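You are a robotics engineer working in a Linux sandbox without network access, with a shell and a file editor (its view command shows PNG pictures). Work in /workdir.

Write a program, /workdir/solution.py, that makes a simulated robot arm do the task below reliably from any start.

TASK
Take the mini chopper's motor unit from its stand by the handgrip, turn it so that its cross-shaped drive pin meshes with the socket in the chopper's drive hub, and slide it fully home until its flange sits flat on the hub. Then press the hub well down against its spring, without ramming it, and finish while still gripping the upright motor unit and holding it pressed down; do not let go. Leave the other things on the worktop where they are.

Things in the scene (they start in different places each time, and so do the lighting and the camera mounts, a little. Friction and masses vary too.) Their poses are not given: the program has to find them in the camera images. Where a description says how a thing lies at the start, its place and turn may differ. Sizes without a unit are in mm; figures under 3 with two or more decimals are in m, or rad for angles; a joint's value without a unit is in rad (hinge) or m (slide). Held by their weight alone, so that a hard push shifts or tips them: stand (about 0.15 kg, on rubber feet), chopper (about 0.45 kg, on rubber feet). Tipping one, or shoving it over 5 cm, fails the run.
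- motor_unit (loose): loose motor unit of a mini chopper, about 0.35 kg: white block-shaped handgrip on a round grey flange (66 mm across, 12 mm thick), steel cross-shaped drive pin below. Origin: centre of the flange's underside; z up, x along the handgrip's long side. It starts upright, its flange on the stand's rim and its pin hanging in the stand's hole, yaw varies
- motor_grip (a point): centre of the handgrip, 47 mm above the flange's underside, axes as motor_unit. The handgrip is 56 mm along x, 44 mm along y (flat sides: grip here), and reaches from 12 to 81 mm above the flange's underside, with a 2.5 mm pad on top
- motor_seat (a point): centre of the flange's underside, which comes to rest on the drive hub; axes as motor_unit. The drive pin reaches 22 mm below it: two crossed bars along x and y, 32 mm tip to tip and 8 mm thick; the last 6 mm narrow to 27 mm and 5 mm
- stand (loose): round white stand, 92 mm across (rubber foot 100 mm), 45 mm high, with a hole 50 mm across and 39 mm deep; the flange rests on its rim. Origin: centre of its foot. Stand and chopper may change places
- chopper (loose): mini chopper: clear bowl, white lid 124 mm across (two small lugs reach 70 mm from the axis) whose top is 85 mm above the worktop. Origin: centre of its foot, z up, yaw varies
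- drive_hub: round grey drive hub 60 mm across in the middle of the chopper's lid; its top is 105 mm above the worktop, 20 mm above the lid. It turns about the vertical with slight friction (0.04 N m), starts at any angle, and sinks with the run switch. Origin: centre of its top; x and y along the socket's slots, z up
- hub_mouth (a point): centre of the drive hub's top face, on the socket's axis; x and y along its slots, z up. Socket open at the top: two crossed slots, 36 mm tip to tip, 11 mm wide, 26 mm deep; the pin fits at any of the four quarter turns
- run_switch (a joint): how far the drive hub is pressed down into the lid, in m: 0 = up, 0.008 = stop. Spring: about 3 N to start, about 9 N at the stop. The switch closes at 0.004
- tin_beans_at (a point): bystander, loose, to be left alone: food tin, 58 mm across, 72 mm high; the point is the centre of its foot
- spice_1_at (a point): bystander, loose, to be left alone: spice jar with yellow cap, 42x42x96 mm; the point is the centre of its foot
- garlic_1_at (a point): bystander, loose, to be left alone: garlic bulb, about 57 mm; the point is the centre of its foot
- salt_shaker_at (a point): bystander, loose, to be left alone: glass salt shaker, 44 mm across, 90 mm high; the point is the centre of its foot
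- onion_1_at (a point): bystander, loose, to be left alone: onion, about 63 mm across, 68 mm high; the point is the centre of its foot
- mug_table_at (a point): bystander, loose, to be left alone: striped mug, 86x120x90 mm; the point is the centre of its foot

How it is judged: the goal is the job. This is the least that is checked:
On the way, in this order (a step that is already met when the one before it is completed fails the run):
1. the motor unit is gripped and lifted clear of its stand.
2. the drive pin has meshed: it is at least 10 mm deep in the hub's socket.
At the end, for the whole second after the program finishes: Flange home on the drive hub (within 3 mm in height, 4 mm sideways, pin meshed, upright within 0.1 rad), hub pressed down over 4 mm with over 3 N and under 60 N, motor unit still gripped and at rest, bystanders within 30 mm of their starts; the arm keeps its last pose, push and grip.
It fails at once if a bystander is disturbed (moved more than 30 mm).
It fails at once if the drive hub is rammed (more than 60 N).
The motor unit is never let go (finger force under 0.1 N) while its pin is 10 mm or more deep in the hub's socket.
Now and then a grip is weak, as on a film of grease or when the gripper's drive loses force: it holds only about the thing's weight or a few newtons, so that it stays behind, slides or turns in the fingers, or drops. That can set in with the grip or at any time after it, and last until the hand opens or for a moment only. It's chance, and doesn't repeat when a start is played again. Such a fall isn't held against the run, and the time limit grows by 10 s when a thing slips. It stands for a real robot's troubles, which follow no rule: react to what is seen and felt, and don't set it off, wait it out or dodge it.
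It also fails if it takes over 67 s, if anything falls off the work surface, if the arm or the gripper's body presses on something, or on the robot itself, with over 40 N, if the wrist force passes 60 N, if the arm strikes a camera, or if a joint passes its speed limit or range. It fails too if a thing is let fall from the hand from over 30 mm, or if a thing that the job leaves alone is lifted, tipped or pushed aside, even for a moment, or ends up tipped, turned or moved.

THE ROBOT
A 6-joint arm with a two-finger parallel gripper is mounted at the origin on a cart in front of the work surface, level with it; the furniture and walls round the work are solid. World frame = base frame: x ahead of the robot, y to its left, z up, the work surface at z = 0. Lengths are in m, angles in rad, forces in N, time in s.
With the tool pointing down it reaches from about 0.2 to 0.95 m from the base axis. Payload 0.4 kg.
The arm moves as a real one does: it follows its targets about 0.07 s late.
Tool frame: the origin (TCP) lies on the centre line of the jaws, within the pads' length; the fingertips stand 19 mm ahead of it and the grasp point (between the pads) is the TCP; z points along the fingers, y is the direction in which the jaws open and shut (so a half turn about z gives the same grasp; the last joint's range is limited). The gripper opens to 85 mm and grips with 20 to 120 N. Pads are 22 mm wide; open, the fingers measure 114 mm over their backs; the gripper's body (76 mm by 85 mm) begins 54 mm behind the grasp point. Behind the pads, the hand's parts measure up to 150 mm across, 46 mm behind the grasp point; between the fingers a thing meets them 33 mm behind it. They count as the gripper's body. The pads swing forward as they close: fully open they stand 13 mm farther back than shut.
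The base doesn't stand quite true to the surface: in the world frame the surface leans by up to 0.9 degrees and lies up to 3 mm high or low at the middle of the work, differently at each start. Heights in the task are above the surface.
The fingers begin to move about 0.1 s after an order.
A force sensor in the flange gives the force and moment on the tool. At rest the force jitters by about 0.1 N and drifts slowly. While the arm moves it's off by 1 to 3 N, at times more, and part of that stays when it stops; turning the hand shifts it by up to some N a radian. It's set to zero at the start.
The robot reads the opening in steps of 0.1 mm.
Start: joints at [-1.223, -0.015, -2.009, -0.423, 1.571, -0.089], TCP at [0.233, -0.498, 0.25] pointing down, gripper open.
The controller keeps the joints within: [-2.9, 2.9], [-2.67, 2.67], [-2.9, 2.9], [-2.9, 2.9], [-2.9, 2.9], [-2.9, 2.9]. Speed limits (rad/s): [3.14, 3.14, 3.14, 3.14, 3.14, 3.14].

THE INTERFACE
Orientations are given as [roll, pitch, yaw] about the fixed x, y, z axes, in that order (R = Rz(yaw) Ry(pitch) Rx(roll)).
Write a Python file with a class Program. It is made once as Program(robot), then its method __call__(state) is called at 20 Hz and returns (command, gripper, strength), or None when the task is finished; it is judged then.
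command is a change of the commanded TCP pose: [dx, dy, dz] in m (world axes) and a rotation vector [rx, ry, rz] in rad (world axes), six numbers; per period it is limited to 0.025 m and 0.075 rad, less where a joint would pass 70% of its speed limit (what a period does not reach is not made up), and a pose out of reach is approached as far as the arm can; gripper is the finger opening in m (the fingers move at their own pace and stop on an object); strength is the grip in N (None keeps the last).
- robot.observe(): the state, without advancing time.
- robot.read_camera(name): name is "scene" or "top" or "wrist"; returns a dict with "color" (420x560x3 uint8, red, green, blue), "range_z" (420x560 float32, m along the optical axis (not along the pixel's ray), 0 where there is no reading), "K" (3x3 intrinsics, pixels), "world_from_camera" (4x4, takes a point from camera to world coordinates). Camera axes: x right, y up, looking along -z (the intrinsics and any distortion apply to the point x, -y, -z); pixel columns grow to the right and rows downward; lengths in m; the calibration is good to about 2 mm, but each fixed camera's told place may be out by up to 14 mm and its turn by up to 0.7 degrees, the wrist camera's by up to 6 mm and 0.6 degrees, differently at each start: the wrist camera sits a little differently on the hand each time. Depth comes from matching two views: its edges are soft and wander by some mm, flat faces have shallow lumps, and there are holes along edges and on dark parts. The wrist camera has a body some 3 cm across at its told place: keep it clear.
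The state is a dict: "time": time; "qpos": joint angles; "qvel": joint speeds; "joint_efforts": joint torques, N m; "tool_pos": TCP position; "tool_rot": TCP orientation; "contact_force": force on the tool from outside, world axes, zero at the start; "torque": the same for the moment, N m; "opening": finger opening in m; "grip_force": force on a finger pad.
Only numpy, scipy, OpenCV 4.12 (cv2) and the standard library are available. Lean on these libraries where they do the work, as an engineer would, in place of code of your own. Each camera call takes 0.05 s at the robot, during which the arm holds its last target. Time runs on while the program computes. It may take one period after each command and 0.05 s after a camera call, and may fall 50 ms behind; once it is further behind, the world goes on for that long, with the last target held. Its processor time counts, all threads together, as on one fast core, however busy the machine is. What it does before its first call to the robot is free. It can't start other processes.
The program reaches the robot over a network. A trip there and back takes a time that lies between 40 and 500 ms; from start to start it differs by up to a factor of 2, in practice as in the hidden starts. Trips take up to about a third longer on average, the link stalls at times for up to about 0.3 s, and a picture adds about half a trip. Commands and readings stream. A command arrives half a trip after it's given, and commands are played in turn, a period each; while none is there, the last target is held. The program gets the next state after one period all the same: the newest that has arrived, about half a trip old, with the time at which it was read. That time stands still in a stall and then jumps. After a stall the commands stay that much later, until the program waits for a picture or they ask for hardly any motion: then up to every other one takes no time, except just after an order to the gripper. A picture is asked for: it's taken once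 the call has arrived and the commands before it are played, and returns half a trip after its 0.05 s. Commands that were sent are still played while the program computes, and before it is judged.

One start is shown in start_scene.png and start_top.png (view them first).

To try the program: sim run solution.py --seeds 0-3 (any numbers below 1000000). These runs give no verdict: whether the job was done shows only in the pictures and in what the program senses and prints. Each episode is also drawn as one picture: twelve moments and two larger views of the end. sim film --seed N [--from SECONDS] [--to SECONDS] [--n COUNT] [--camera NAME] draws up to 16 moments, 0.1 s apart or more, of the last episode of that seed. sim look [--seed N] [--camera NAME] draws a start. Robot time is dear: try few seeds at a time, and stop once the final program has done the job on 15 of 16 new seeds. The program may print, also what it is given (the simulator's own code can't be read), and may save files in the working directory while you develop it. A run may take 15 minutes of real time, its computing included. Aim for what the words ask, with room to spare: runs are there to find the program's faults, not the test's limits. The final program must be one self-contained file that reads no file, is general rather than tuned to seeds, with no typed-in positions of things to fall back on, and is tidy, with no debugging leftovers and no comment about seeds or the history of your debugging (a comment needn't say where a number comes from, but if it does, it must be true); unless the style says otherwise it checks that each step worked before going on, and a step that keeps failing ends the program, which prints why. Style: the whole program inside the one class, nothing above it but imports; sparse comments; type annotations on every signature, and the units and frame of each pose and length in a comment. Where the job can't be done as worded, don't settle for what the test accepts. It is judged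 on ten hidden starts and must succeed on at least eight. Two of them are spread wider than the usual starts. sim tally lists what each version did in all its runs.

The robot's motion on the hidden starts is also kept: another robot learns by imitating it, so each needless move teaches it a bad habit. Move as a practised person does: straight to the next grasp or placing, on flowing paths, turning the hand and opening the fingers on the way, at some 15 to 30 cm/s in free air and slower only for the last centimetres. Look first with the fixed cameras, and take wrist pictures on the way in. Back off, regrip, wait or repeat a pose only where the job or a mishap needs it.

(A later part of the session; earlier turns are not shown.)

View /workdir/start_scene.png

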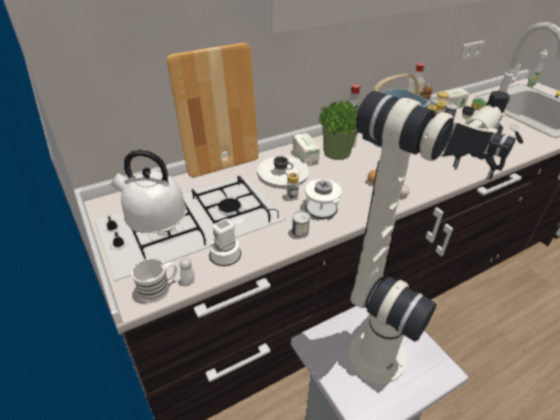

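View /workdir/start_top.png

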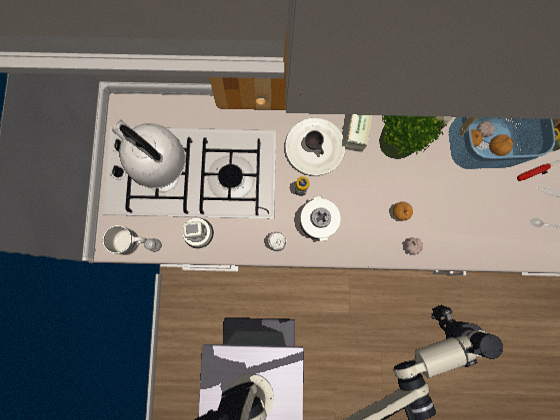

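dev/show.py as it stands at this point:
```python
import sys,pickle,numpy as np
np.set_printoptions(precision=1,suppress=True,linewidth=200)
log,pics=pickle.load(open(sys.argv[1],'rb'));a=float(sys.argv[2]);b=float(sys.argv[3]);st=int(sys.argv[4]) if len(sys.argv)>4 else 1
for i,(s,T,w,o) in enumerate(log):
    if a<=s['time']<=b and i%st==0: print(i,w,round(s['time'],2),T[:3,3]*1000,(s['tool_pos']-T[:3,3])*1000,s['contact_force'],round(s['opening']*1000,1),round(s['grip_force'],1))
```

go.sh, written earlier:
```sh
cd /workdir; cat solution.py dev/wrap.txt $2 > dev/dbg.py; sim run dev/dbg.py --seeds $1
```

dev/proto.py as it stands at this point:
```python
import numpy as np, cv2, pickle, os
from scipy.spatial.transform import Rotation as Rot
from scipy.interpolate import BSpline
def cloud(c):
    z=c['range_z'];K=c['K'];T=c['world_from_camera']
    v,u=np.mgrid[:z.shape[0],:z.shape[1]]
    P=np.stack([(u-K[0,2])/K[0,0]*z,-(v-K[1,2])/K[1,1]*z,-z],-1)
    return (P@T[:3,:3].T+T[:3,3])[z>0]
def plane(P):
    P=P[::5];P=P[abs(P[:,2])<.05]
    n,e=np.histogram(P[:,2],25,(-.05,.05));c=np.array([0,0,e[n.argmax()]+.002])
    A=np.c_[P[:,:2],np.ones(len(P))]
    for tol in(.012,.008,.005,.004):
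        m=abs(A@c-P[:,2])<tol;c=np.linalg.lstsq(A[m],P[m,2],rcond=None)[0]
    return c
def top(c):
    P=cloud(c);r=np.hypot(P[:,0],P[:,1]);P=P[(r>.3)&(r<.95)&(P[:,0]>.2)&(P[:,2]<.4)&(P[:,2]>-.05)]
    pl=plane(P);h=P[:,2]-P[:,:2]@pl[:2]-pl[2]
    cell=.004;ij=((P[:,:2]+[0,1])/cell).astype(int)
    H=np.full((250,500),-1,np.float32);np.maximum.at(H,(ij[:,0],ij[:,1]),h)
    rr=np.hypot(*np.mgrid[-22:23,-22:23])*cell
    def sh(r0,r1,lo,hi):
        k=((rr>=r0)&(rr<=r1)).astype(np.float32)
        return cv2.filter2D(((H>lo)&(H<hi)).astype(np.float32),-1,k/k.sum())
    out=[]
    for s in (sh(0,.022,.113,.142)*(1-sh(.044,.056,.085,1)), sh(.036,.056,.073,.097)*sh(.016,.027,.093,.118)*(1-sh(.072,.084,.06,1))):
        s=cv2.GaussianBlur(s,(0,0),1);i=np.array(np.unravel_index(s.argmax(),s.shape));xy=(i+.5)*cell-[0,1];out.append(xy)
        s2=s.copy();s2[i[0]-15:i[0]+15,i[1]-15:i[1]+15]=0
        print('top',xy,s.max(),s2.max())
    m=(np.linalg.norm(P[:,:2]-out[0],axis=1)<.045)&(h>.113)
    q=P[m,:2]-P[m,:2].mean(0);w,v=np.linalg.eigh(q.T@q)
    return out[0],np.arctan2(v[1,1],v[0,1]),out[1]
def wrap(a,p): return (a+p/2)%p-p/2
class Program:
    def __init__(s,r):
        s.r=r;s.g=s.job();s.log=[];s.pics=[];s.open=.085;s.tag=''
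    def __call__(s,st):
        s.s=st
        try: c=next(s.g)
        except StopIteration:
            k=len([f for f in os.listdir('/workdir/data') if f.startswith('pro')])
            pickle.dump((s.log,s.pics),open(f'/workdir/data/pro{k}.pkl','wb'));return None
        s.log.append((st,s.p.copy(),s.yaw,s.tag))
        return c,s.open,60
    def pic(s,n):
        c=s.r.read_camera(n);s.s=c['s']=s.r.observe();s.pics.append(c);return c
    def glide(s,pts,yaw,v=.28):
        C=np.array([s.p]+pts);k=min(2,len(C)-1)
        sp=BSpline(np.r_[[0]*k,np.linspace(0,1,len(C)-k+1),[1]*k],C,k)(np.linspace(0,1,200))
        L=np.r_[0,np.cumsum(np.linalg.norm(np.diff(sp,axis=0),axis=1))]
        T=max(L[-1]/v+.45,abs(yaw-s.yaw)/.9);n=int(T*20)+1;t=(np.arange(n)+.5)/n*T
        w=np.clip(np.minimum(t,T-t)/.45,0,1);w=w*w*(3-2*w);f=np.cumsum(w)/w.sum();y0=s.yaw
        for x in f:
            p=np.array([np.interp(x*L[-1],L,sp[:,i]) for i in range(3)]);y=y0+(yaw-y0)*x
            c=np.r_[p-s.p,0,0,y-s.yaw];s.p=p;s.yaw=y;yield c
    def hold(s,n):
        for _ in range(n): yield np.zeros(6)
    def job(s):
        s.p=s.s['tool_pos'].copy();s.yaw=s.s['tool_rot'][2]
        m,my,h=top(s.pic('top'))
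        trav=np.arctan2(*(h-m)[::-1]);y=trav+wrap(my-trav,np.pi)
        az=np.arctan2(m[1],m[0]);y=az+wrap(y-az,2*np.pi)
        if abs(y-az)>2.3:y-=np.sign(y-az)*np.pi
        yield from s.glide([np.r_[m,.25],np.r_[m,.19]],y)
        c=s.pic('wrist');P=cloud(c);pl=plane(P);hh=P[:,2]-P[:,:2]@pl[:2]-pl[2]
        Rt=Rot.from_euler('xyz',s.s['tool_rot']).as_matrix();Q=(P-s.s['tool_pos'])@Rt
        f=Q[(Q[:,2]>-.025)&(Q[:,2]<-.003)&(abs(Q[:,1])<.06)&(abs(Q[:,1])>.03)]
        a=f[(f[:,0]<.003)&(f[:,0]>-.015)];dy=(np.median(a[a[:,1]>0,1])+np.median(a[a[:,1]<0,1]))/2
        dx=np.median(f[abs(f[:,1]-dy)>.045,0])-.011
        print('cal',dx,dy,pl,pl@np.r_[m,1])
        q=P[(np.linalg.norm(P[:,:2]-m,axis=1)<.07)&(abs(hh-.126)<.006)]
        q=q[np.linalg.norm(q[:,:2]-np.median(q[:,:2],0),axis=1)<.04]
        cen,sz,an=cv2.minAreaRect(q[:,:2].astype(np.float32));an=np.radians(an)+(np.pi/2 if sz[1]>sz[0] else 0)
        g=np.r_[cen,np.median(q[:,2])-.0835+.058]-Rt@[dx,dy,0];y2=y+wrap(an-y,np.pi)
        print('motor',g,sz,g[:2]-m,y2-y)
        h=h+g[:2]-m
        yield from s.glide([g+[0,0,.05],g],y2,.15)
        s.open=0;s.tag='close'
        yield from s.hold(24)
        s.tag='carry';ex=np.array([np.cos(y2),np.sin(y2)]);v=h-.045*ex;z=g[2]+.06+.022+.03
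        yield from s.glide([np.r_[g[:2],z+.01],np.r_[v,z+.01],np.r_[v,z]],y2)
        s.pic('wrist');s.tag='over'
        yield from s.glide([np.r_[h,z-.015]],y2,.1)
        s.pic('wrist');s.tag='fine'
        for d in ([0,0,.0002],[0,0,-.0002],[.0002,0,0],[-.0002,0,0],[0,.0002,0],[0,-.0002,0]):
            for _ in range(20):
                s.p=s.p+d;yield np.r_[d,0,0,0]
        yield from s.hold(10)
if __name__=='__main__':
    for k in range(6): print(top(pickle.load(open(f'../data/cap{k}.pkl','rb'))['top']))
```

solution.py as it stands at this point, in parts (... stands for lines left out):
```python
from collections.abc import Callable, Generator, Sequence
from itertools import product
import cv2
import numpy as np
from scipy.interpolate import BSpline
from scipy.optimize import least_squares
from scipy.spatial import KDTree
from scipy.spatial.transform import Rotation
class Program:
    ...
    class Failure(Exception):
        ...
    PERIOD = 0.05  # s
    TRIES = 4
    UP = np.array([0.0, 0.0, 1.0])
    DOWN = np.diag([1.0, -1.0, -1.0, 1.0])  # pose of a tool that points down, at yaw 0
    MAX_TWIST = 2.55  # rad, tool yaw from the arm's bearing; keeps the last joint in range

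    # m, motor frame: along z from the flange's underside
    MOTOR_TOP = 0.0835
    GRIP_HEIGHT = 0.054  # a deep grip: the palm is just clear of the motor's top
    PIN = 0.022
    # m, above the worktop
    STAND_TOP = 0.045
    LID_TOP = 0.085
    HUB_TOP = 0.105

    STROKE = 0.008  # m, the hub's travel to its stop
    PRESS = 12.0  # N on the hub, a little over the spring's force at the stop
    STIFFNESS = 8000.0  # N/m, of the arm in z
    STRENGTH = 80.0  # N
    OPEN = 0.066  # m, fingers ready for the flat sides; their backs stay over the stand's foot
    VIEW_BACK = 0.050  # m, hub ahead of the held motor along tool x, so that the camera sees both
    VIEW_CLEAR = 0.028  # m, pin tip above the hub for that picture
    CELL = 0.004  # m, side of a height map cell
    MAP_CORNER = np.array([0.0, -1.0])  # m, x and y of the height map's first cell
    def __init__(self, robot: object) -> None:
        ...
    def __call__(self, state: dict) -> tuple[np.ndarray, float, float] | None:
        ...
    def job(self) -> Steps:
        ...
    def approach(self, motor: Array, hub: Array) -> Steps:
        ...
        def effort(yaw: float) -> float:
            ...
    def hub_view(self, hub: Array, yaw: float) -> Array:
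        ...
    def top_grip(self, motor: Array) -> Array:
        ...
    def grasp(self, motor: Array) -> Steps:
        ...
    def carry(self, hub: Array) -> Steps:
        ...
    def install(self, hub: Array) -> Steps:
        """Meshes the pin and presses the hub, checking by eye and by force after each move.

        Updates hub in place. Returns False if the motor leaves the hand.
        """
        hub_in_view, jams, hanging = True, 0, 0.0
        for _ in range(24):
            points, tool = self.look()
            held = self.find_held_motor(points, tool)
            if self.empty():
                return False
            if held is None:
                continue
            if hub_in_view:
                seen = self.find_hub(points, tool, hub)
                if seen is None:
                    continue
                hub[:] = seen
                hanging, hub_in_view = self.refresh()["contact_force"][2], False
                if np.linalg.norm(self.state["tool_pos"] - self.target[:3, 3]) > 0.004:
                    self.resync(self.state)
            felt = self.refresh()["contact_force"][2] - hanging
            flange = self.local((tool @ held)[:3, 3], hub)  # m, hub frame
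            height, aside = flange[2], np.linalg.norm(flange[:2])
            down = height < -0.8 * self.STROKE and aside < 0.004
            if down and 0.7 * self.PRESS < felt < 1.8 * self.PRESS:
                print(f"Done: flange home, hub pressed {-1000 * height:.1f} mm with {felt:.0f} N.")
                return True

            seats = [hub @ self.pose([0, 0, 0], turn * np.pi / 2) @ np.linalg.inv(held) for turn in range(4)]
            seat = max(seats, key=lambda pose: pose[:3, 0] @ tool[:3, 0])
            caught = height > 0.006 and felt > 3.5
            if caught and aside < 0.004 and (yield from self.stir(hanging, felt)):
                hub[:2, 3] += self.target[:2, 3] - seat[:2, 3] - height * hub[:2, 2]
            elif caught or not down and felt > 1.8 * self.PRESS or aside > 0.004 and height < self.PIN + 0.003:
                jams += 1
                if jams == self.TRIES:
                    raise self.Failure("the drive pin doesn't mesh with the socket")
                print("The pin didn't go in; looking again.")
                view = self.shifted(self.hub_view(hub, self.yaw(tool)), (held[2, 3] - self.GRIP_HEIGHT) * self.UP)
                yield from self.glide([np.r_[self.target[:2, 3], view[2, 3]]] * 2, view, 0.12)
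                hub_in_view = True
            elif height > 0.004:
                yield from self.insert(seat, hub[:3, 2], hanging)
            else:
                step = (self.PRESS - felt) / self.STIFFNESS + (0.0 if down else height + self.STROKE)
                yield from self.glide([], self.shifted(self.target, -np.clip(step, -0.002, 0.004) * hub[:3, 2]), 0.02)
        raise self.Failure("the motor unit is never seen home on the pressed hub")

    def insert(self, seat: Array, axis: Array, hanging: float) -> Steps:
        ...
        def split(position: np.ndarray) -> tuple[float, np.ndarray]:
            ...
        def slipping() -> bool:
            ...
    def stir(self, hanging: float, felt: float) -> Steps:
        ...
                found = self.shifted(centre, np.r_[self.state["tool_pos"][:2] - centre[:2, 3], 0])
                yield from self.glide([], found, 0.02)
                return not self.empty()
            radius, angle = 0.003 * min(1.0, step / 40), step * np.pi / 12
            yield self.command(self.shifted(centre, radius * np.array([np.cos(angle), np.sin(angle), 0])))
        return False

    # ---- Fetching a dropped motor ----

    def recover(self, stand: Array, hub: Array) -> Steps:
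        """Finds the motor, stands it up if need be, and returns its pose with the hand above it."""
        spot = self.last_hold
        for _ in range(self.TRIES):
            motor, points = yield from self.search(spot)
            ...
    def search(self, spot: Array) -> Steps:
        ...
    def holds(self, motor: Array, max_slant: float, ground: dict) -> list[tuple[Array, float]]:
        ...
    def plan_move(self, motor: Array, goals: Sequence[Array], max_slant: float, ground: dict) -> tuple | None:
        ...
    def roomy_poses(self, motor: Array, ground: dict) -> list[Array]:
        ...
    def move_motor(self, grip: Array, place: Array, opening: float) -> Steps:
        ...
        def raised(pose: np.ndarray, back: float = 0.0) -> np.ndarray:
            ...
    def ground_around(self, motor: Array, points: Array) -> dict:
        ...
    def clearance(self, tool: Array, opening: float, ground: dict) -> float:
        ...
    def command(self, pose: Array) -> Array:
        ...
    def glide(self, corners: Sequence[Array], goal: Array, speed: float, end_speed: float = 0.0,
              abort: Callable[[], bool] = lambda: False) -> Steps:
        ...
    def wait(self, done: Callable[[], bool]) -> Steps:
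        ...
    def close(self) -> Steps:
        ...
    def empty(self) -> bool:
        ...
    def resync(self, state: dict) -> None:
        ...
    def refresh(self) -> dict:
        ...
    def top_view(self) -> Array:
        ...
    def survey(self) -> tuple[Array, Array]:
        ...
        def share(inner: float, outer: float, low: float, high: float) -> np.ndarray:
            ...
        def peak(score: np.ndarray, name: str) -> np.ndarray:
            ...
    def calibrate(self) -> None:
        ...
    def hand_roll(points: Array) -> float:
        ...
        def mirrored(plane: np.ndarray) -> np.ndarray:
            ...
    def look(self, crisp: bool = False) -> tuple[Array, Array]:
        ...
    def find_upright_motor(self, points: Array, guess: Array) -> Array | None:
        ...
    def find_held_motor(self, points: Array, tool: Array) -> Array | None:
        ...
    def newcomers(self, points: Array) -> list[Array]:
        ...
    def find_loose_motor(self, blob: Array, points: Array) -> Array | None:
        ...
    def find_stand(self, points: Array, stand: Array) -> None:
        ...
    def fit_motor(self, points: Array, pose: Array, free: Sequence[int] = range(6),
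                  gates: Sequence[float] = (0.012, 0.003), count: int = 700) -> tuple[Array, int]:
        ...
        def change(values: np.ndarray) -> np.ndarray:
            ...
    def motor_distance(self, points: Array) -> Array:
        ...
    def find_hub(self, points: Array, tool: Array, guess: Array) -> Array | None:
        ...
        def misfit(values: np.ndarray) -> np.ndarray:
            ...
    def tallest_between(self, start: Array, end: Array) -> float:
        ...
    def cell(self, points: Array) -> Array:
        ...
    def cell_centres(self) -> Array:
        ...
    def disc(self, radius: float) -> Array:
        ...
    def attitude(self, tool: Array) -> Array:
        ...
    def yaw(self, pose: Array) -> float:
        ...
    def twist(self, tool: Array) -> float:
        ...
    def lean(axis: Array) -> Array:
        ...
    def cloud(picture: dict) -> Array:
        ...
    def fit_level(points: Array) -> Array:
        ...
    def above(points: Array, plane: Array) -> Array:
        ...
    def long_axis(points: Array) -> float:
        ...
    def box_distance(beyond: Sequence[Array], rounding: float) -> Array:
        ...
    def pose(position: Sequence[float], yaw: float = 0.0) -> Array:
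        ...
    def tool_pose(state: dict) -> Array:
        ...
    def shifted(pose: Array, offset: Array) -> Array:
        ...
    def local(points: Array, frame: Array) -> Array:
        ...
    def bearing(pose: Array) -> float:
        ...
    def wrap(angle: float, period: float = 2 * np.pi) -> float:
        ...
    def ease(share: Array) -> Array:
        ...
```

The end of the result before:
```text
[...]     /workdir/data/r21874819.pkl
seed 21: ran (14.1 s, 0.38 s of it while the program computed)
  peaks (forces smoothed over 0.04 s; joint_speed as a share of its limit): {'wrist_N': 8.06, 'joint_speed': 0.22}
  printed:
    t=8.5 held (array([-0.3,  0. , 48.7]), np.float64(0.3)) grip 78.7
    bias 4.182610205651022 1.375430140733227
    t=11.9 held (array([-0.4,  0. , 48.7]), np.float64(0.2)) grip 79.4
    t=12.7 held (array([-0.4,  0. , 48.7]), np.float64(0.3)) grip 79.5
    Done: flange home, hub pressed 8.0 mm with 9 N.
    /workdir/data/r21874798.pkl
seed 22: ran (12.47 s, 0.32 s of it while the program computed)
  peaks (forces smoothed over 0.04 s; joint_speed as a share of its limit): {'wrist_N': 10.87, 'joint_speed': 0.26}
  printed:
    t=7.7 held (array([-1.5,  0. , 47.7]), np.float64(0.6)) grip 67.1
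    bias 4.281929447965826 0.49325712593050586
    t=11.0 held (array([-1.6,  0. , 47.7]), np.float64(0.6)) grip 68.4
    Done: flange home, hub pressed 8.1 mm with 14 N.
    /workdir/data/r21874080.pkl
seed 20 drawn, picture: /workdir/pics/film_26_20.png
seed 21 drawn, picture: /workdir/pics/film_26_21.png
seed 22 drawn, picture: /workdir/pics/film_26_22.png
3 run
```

```bash
cd /workdir/dev; python3 show.py ../data/r21874819.pkl 5.2 6.3 2; python3 show.py ../data/r21874819.pkl 9 13 2; echo; python3 show.py ../data/r21874080.pkl 4.6 5.8 2;python3 show.py ../data/r21874080.pkl 8.4 13 2
```

```text
74 carry/glide 5.3 [ 566.6 -300.8   95.4] [0.2 0.1 0. ] [-4.4 -2.3  3.1] 43.3 66.2
76 carry/glide 5.38 [ 566.6 -300.8   98. ] [ 0.2  0.1 -2.6] [-4.6 -2.6  3.1] 43.3 66.2
78 carry/glide 5.47 [ 566.6 -300.8  106.5] [  0.2   0.1 -11.1] [-5.1 -3.1  3.1] 43.3 66.3
80 carry/glide 5.6 [ 566.6 -300.8  122.2] [  0.3   0.2 -26.8] [-4.5 -3.2  2.6] 43.3 66.3
82 carry/glide 5.69 [ 566.6 -300.8  143.9] [  0.3   0.3 -48.5] [-4.9 -3.2  2.6] 43.3 66.3
84 carry/glide 5.75 [ 566.6 -300.7  168.4] [  0.2   0.7 -73. ] [-3.3 -3.3  1.3] 43.3 66.2
86 carry/glide 5.83 [ 565.1 -293.4  191.4] [  0.2  -4.9 -95.2] [-3.3 -2.1 -4.6] 43.3 66.1
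88 carry/glide 5.99 [ 560.9 -273.1  204.1] [  3.7 -24.7 -89.2] [-3.6 -2.1 -2.7] 43.3 66.1
90 carry/glide 6.09 [ 555.9 -249.2  206.6] [  8.7 -48.8 -71.8] [-4.2 -1.1 -3.4] 43.3 66.2
92 carry/glide 6.19 [ 550.9 -225.1  206.6] [ 14.1 -73.3 -47.1] [-2.  -1.6 -2.6] 43.3 66.1
94 carry/glide 6.3 [ 545.9 -200.9  206.6] [ 18.2 -91.7 -20.8] [-4.1 -2.5 -0.8] 43.3 66.2
136 install/insert/glide 9.01 [482.1 129.  203.5] [-7.5 18.9  2.9] [-0.4  0.1 -3. ] 43.3 66.3
138 install/insert/glide 9.08 [485.9 120.  199.9] [-11.3  27.9   6.5] [-0.4  0.2 -2.9] 43.3 66.3
140 install/insert/glide 9.2 [488.4 114.4 193.2] [-13.2  33.3  13. ] [-0.4  1.2 -2.5] 43.3 66.3
142 install/insert/glide 9.31 [489.1 112.7 187.2] [-11.9  30.5  18.1] [-1.   0.9 -2.3] 43.3 66.3
144 install/insert/glide 9.4 [489.2 112.4 183.9] [-8.5 22.8 20.3] [-0.7  1.3 -1.1] 43.3 66.3
146 install/insert 9.47 [489.2 112.4 181.8] [-5.2 15.3 20.9] [-0.7  0.5 -2. ] 43.3 66.3
148 install/insert 9.61 [489.3 112.4 179.6] [ 1.8  2.3 18.7] [ 0.3 -0.3 -1.5] 43.3 66.2
150 install/insert 9.71 [489.3 112.4 177.4] [ 2.4 -0.  13.6] [-0.8 -0.6 -2.2] 43.3 66.3
152 install/insert 9.75 [489.3 112.4 175.2] [ 2.  -0.1 13.1] [-0.3  0.  -2.4] 43.3 66.3
154 install/insert 9.9 [489.3 112.4 173. ] [ 1.4  0.2 10.2] [-0.7 -0.1 -1.9] 43.3 66.3
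156 install/insert 9.98 [489.3 112.4 170.8] [ 1.3  0.2 10.6] [-0.6 -0.  -2.1] 43.3 66.3
158 install/insert 10.07 [488.9 112.3 168.6] [ 1.5  0.5 10.8] [-0.7 -0.2 -2.3] 43.3 66.3
160 install/insert 10.19 [488.6 112.  166.9] [1.5 1.1 9.5] [-0.4  0.5 -3. ] 43.3 66.3
162 install/insert 10.31 [488.5 111.7 165.2] [1.5 1.7 8.6] [-0.3 -0.2 -2.6] 43.3 66.3
164 install/insert 10.38 [488.6 111.5 163.5] [1.4 1.9 8.6] [-0.3 -0.5 -1.6] 43.3 66.3
166 install/insert 10.45 [488.6 111.4 161.9] [1.3 2.1 8.7] [-0.8  0.  -1.8] 43.3 66.3
168 install/insert 10.61 [488.7 111.3 159.7] [0.4 2.2 7.5] [-0.9  0.4 -1.6] 43.3 66.3
170 install/insert 10.69 [488.7 111.3 158. ] [1.  2.2 8.9] [-1.1  0.1  0.3] 43.3 66.3
172 install/insert 10.79 [488.7 111.3 156.6] [1.  2.2 8.8] [-1.5  0.   1.2] 43.3 66.4
174 install/insert 10.91 [488.7 111.3 154.6] [1.1 2.2 8.9] [-1.9  0.2  2.5] 43.3 66.5
176 install/insert 11.56 [488.7 111.3 152.4] [0.3 1.  2.4] [ 2.   0.3 -2.5] 43.3 66.5
178 install/insert 11.71 [488.7 111.3 150.2] [0.3 1.  4.6] [ 2.   0.5 -2.5] 43.3 66.5
180 install/insert 11.81 [488.7 111.3 148. ] [0.3 1.  6.8] [ 1.9  0.7 -2.7] 43.3 66.5
182 install/insert 11.91 [488.7 111.3 146. ] [0.4 1.  8.6] [ 0.7  0.4 -1.4] 43.3 66.5
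184 install/insert 12.0 [488.7 111.3 144.3] [0.4 1.  8.6] [ 0.2  0.  -2. ] 43.3 66.5
186 install/insert 12.1 [488.7 111.3 142.3] [0.5 1.  8.6] [-1.4 -0.3  0.6] 43.3 66.7
188 install/insert 12.18 [488.7 111.3 141.6] [0.8 1.  8. ] [-1.5 -0.5  0.9] 43.3 66.8
190  12.28 [488.7 111.3 141.4] [1.  1.1 6.1] [-2.2 -0.8  2.4] 43.3 66.9

70 grasp/close 4.64 [ 542.3 -287.6   92.9] [-0.4  0.5 -1.5] [ 2.6 -0.1  0.2] 66.0 0.0
72 grasp/close 4.69 [ 542.3 -287.6   92.9] [-0.2  0.5 -1.5] [ 2.5 -0.3  0.4] 66.0 0.0
74 grasp/close 4.69 [ 542.3 -287.6   92.9] [-0.2  0.5 -1.5] [ 2.5 -0.3  0.4] 66.0 0.0
76 grasp/close 4.69 [ 542.3 -287.6   92.9] [-0.2  0.5 -1.5] [ 2.5 -0.3  0.4] 66.0 0.0
78 carry/glide 5.04 [ 542.3 -287.6   93.7] [ 0.2  0.6 -2. ] [1.3 0.4 5.7] 43.3 66.8
80 carry/glide 5.14 [ 542.3 -287.6   99.1] [ 0.2  0.6 -7.3] [1.2 0.4 5.5] 43.3 66.8
82 carry/glide 5.23 [ 542.3 -287.6  111.2] [  0.2   0.6 -19.5] [1.  0.5 5.5] 43.3 66.8
84 carry/glide 5.35 [ 542.3 -287.6  130.3] [  0.2   0.6 -38.5] [1.1 0.5 5.5] 43.3 66.8
86 carry/glide 5.44 [ 542.3 -287.6  154. ] [  0.2   0.6 -62.3] [ 3.9 -0.6  2.9] 43.3 66.7
88 carry/glide 5.53 [ 541.8 -285.5  178.5] [ -1.   -0.3 -86.5] [ 3.   0.2 -3.6] 43.3 67.0
90 carry/glide 5.62 [ 538.  -270.7  197.2] [  1.  -14.  -97.9] [ 2.6  0.7 -3.9] 43.3 67.0
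92 carry/glide 5.74 [ 532.1 -247.7  203.6] [  7.2 -37.2 -83.8] [ 2.9 -0.4 -3.8] 43.3 67.1
134 install/insert/glide 8.4 [495.4  62.9 190.5] [-25.7 -17.2   9.4] [ 1.7 -0.8 -3.2] 43.3 67.1
136 install/insert/glide 8.51 [496.4  63.5 185.5] [-16.1 -10.8  14.4] [ 2.  -1.1 -3.3] 43.3 67.1
138 install/insert/glide 8.58 [496.5  63.6 183. ] [-9.  -6.1 15.5] [ 2.  -1.  -2.5] 43.3 67.1
140 install/insert 8.7 [496.4  63.6 180.8] [-2.   0.5 10.8] [ 2.6 -0.6 -2.1] 43.3 67.1
142 install/insert 8.79 [496.4  63.6 178.6] [0.4 2.8 8.2] [ 2.1  0.1 -2.6] 43.3 67.1
144 install/insert 8.9 [496.4  63.6 176.4] [1.9 1.  7.9] [ 2.1 -1.4 -2.1] 43.3 67.1
146 install/insert 8.99 [496.4  63.6 174.2] [ 1.5 -0.1  7.7] [ 3.5 -2.2 -2.9] 43.3 67.1
148 install/insert 9.09 [496.1  63.2 172. ] [1.2 1.3 7.1] [ 3.1 -0.5 -2.3] 43.3 67.1
150 install/insert 9.2 [495.9  62.8 169.8] [1.  1.8 6.5] [ 2.9  0.4 -2.1] 43.3 67.1
152 install/insert 9.28 [496.   62.8 167.6] [0.8 1.4 6.6] [ 2.9 -0.7 -2.4] 43.3 67.1
154 install/insert 9.4 [496.   62.9 165.4] [0.5 1.1 6.1] [ 3.2 -0.6 -2.2] 43.3 67.1
156 install/insert 9.51 [496.   62.8 163.2] [0.  0.8 5.8] [ 3.3 -0.1 -2.5] 43.3 67.1
158 install/insert 9.6 [496.1  62.9 161. ] [-0.1  0.4  6. ] [ 2.4 -0.1 -1.8] 43.3 67.1
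160 install/insert 9.68 [495.9  63.  158.8] [0.5 0.5 7. ] [ 2.8  0.2 -2.3] 43.3 67.2
162 install/insert 9.8 [495.9  63.  156.6] [0.1 1.1 5.9] [ 2.2 -0.4 -2.6] 43.3 67.2
164 install/insert 9.89 [495.9  63.  154.4] [0.2 0.9 6. ] [ 2.8 -0.2 -1.9] 43.3 67.2
166 install/insert 10.0 [495.9  63.  152.2] [0.2 0.8 6. ] [ 3.3 -1.  -2.2] 43.3 67.2
168 install/insert 10.1 [495.9  63.  150. ] [0.2 0.8 6. ] [ 3.9 -0.2 -2.1] 43.3 67.2
170 install/insert 10.21 [495.9  63.  147.8] [0.2 0.9 5.8] [ 2.9  0.1 -2.2] 43.3 67.2
172 install/insert 10.31 [495.9  63.  145.6] [0.2 1.1 5.8] [ 3.1 -0.7 -1.7] 43.3 67.2
174 install/insert 10.39 [495.8  63.  143.4] [0.5 1.1 6.7] [ 2.1 -0.5 -0.1] 43.3 67.1
176 install/insert 10.5 [495.8  63.  141.9] [0.6 1.2 6.1] [1.7 0.1 1.9] 43.3 67.5
178 install/insert 10.59 [495.8  63.  141.6] [0.6 1.2 4.5] [ 0.6 -0.7  3.2] 43.3 67.5
```

```bash
cd /workdir; sed -i 's/GRIP_HEIGHT = 0.054/GRIP_HEIGHT = 0.052/' solution.py; cd dev; sed -i '/GRIP_HEIGHT/d; s/\.0026/.0043/' off.txt; bash go.sh 23-25 dev/off.txt
```

```text
seed 23: ran (34.53 s, 0.53 s of it while the program computed)
  peaks (forces smoothed over 0.04 s; joint_speed as a share of its limit): {'wrist_N': 14.75, 'joint_speed': 0.23}
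  printed:
    t=9.5 held (array([ 0.2,  0. , 51.9]), np.float64(0.2)) grip 81.5
    bias 5.534445205416435 1.1870047264259804
    t=12.1 held (array([ 0.1,  0. , 51.7]), np.float64(0.2)) grip 82.8
    The pin has caught; feeling for the socket.
    The pin didn't go in; looking again.
    t=17.4 held (array([ 0.1,  0. , 51.9]), np.float64(0.3)) grip 81.6
    bias 1.7524982374819345 1.188352630572142
    t=20.1 held (array([ 0.2,  0. , 51.8]), np.float64(0.2)) grip 82.9
    The pin has caught; feeling for the socket.
    The pin didn't go in; looking again.
    t=25.3 held (array([ 0.4,  0. , 51.9]), np.float64(0.0)) grip 81.5
    bias 4.983821756959752 1.1797594459358396
    t=27.8 held (array([ 0.2,  0. , 51.8]), np.float64(0.1)) grip 82.7
    The pin has caught; feeling for the socket.
    t=31.1 held (array([ 0.3,  0. , 51.9]), np.float64(0.1)) grip 82.1
    t=33.0 held (array([ 0.3,  0. , 51.8]), np.float64(0.2)) grip 82.9
    Done: flange home, hub pressed 7.5 mm with 10 N.
    /workdir/data/r21901583.pkl
seed 24: ran (38.99 s, 0.47 s of it while the program computed)
  peaks (forces smoothed over 0.04 s; joint_speed as a share of its limit): {'wrist_N': 22.19, 'joint_speed': 0.18}
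  printed:
    t=8.3 held (array([-0.7,  0. , 51.1]), np.float64(0.8)) grip 81.9
    bias 4.988035098430094 -0.012202179867569884
    t=10.7 held (array([-0.7,  0. , 51.1]), np.float64(0.8)) grip 82.1
    The pin has caught; feeling for the socket.
    The pin didn't go in; looking again.
    t=15.8 held (array([-0.6,  0. , 51.2]), np.float64(0.7)) grip 82.0
    bias 2.049529226159763 -0.010232437005040979
    t=18.3 held (array([-0.8,  0. , 51.1]), np.float64(0.9)) grip 83.1
    The pin has caught; feeling for the socket.
    The pin didn't go in; looking again.
    t=23.5 held (array([-0.4,  0. , 51.2]), np.float64(0.4)) grip 82.0
    bias 5.4474923703531 -0.014142312654608274
    t=26.3 held (array([-0.9,  0. , 51.1]), np.float64(0.9)) grip 83.3
    The pin has caught; feeling for the socket.
    The pin didn't go in; looking again.
    t=31.4 held (array([-0.6,  0. , 51.2]), np.float64(0.6)) grip 82.0
    bias 1.5663523292782995 -0.011647901857567755
    t=33.9 held (array([-0.7,  0. , 51.1]), np.float64(0.7)) grip 83.2
    The pin has caught; feeling for the socket.
    Giving up: the drive pin doesn't mesh with the socket.
    /workdir/data/r21904051.pkl
seed 25: ran (26.67 s, 0.38 s of it while the program computed)
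  peaks (forces smoothed over 0.04 s; joint_speed as a share of its limit): {'wrist_N': 18.12, 'joint_speed': 0.23}
  printed:
    t=8.6 held (array([-1. ,  0. , 52.2]), np.float64(0.5)) grip 81.8
    bias 4.837134181912624 -0.046551454743167575
    t=11.3 held (array([-1. ,  0. , 52.2]), np.float64(0.5)) grip 82.7
    The pin has caught; feeling for the socket.
    The pin didn't go in; looking again.
    t=16.4 held (array([-1. ,  0. , 52.1]), np.float64(0.6)) grip 82.0
    bias 4.131083992234133 -0.03149897998490059
    t=19.2 held (array([-1.1,  0. , 52.1]), np.float64(0.7)) grip 82.9
    The pin has caught; feeling for the socket.
    t=23.3 held (array([-0.8,  0. , 52.2]), np.float64(0.4)) grip 81.6
    t=24.4 held (array([-1.1,  0. , 52.2]), np.float64(0.6)) grip 82.7
    t=25.2 held (array([-1. ,  0. , 52.1]), np.float64(0.6)) grip 82.9
    Done: flange home, hub pressed 8.5 mm with 10 N.
    /workdir/data/r21897910.pkl
seed 23 drawn, picture: /workdir/pics/film_29_23.png
seed 24 drawn, picture: /workdir/pics/film_29_24.png
seed 25 drawn, picture: /workdir/pics/film_29_25.png
3 run
```

```bash
cd /workdir; cat > dev/ed3.py <<'E'
s=open('solution.py').read()
def rep(a,b):
    global s
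    assert s.count(a)==1,(s.count(a),a)
    s=s.replace(a,b)
def span(a,b,new):
    global s
    i=s.index(a);j=s.index(b,i);s=s[:i]+new+s[j:]
span("    def stir(","    # ---- Fetching","")
span("            seats = [hub @","                jams += 1",'''            caught = not down and felt > (3.5 if height > 0.006 else 1.8 * self.PRESS)
            if caught or aside > 0.004 and height < self.PIN + 0.003:
''')
rep('''                yield from self.insert(seat, hub''','''                seats = [hub @ self.pose([0, 0, 0], turn * np.pi / 2) @ np.linalg.inv(held) for turn in range(4)]
                seat = max(seats, key=lambda pose: pose[:3, 0] @ tool[:3, 0])
                yield from self.insert(seat, hub''')
rep("for _ in range(24):","for _ in range(20):")
rep("view[2, 3]]] * 2, view, 0.12)","view[2, 3]]] * 2, view, 0.1)")
open('solution.py','w').write(s)
E
python3 dev/ed3.py; cd dev; bash go.sh 100-107
```

```text
seed 100: ran (13.09 s, 0.21 s of it while the program computed)
  peaks (forces smoothed over 0.04 s; joint_speed as a share of its limit): {'wrist_N': 5.77, 'joint_speed': 0.23}
  printed:
    t=8.3 held (array([-0.5,  0. , 51.7]), np.float64(0.8)) grip 81.8
    t=11.7 held (array([-0.5,  0. , 51.7]), np.float64(0.8)) grip 82.5
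    Done: flange home, hub pressed 7.8 mm with 10 N.
    /workdir/data/r21920762.pkl
seed 101: ran (14.27 s, 0.23 s of it while the program computed)
  peaks (forces smoothed over 0.04 s; joint_speed as a share of its limit): {'wrist_N': 7.67, 'joint_speed': 0.3}
  printed:
    t=8.5 held (array([ 1.2,  0. , 51.3]), np.float64(0.6)) grip 81.6
    t=12.8 held (array([ 0.9,  0. , 51.2]), np.float64(0.9)) grip 82.9
    Done: flange home, hub pressed 7.8 mm with 11 N.
    /workdir/data/r21919913.pkl
seed 102: ran (14.82 s, 0.33 s of it while the program computed)
  peaks (forces smoothed over 0.04 s; joint_speed as a share of its limit): {'wrist_N': 6.53, 'joint_speed': 0.29}
  printed:
    t=9.5 held (array([-0.7,  0. , 52.1]), np.float64(0.4)) grip 81.8
    t=13.4 held (array([-0.9,  0. , 52. ]), np.float64(0.6)) grip 82.8
    Done: flange home, hub pressed 7.9 mm with 11 N.
    /workdir/data/r21920513.pkl
seed 103: ran (13.21 s, 0.3 s of it while the program computed)
  peaks (forces smoothed over 0.04 s; joint_speed as a share of its limit): {'wrist_N': 5.83, 'joint_speed': 0.21}
  printed:
    t=8.2 held (array([ 0.4,  0. , 51.5]), np.float64(0.3)) grip 81.6
    t=11.7 held (array([ 0.4,  0. , 51.4]), np.float64(0.3)) grip 82.5
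    Done: flange home, hub pressed 7.6 mm with 9 N.
    /workdir/data/r21920164.pkl
seed 104: ran (13.12 s, 0.37 s of it while the program computed)
  peaks (forces smoothed over 0.04 s; joint_speed as a share of its limit): {'wrist_N': 8.54, 'joint_speed': 0.31}
  printed:
    t=8.3 held (array([-1.8,  0. , 51.5]), np.float64(0.6)) grip 81.5
    t=11.7 held (array([-1.9,  0. , 51.4]), np.float64(0.7)) grip 82.6
    Done: flange home, hub pressed 7.9 mm with 11 N.
    /workdir/data/r21929588.pkl
seed 105: ran (15.05 s, 0.4 s of it while the program computed)
  peaks (forces smoothed over 0.04 s; joint_speed as a share of its limit): {'wrist_N': 6.12, 'joint_speed': 0.23}
  printed:
    t=9.2 held (array([-1.1,  0. , 52.3]), np.float64(0.3)) grip 60.5
    t=13.6 held (array([-1.6,  0. , 52.2]), np.float64(0.7)) grip 61.3
    Done: flange home, hub pressed 7.8 mm with 8 N.
    /workdir/data/r21930324.pkl
seed 106: ran (13.52 s, 0.26 s of it while the program computed)
  peaks (forces smoothed over 0.04 s; joint_speed as a share of its limit): {'wrist_N': 6.4, 'joint_speed': 0.23}
  printed:
    t=8.8 held (array([ 0.3,  0. , 51.4]), np.float64(0.3)) grip 81.6
    t=12.1 held (array([ 0.2,  0. , 51.4]), np.float64(0.4)) grip 82.4
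    Done: flange home, hub pressed 7.6 mm with 9 N.
    /workdir/data/r21929946.pkl
seed 107: ran (14.92 s, 0.31 s of it while the program computed)
  peaks (forces smoothed over 0.04 s; joint_speed as a share of its limit): {'wrist_N': 6.84, 'joint_speed': 0.36}
  printed:
    t=9.6 held (array([-1. ,  0. , 51.8]), np.float64(0.3)) grip 81.6
    t=13.4 held (array([-1.1,  0. , 51.7]), np.float64(0.5)) grip 82.5
    Done: flange home, hub pressed 7.8 mm with 10 N.
    /workdir/data/r21931249.pkl
seed 100 drawn, picture: /workdir/pics/film_37_100.png
seed 101 drawn, picture: /workdir/pics/film_37_101.png
seed 102 drawn, picture: /workdir/pics/film_37_102.png
seed 103 drawn, picture: /workdir/pics/film_37_103.png
seed 104 drawn, picture: /workdir/pics/film_37_104.png
seed 105 drawn, picture: /workdir/pics/film_37_105.png
seed 106 drawn, picture: /workdir/pics/film_37_106.png
seed 107 drawn, picture: /workdir/pics/film_37_107.png
8 run
```

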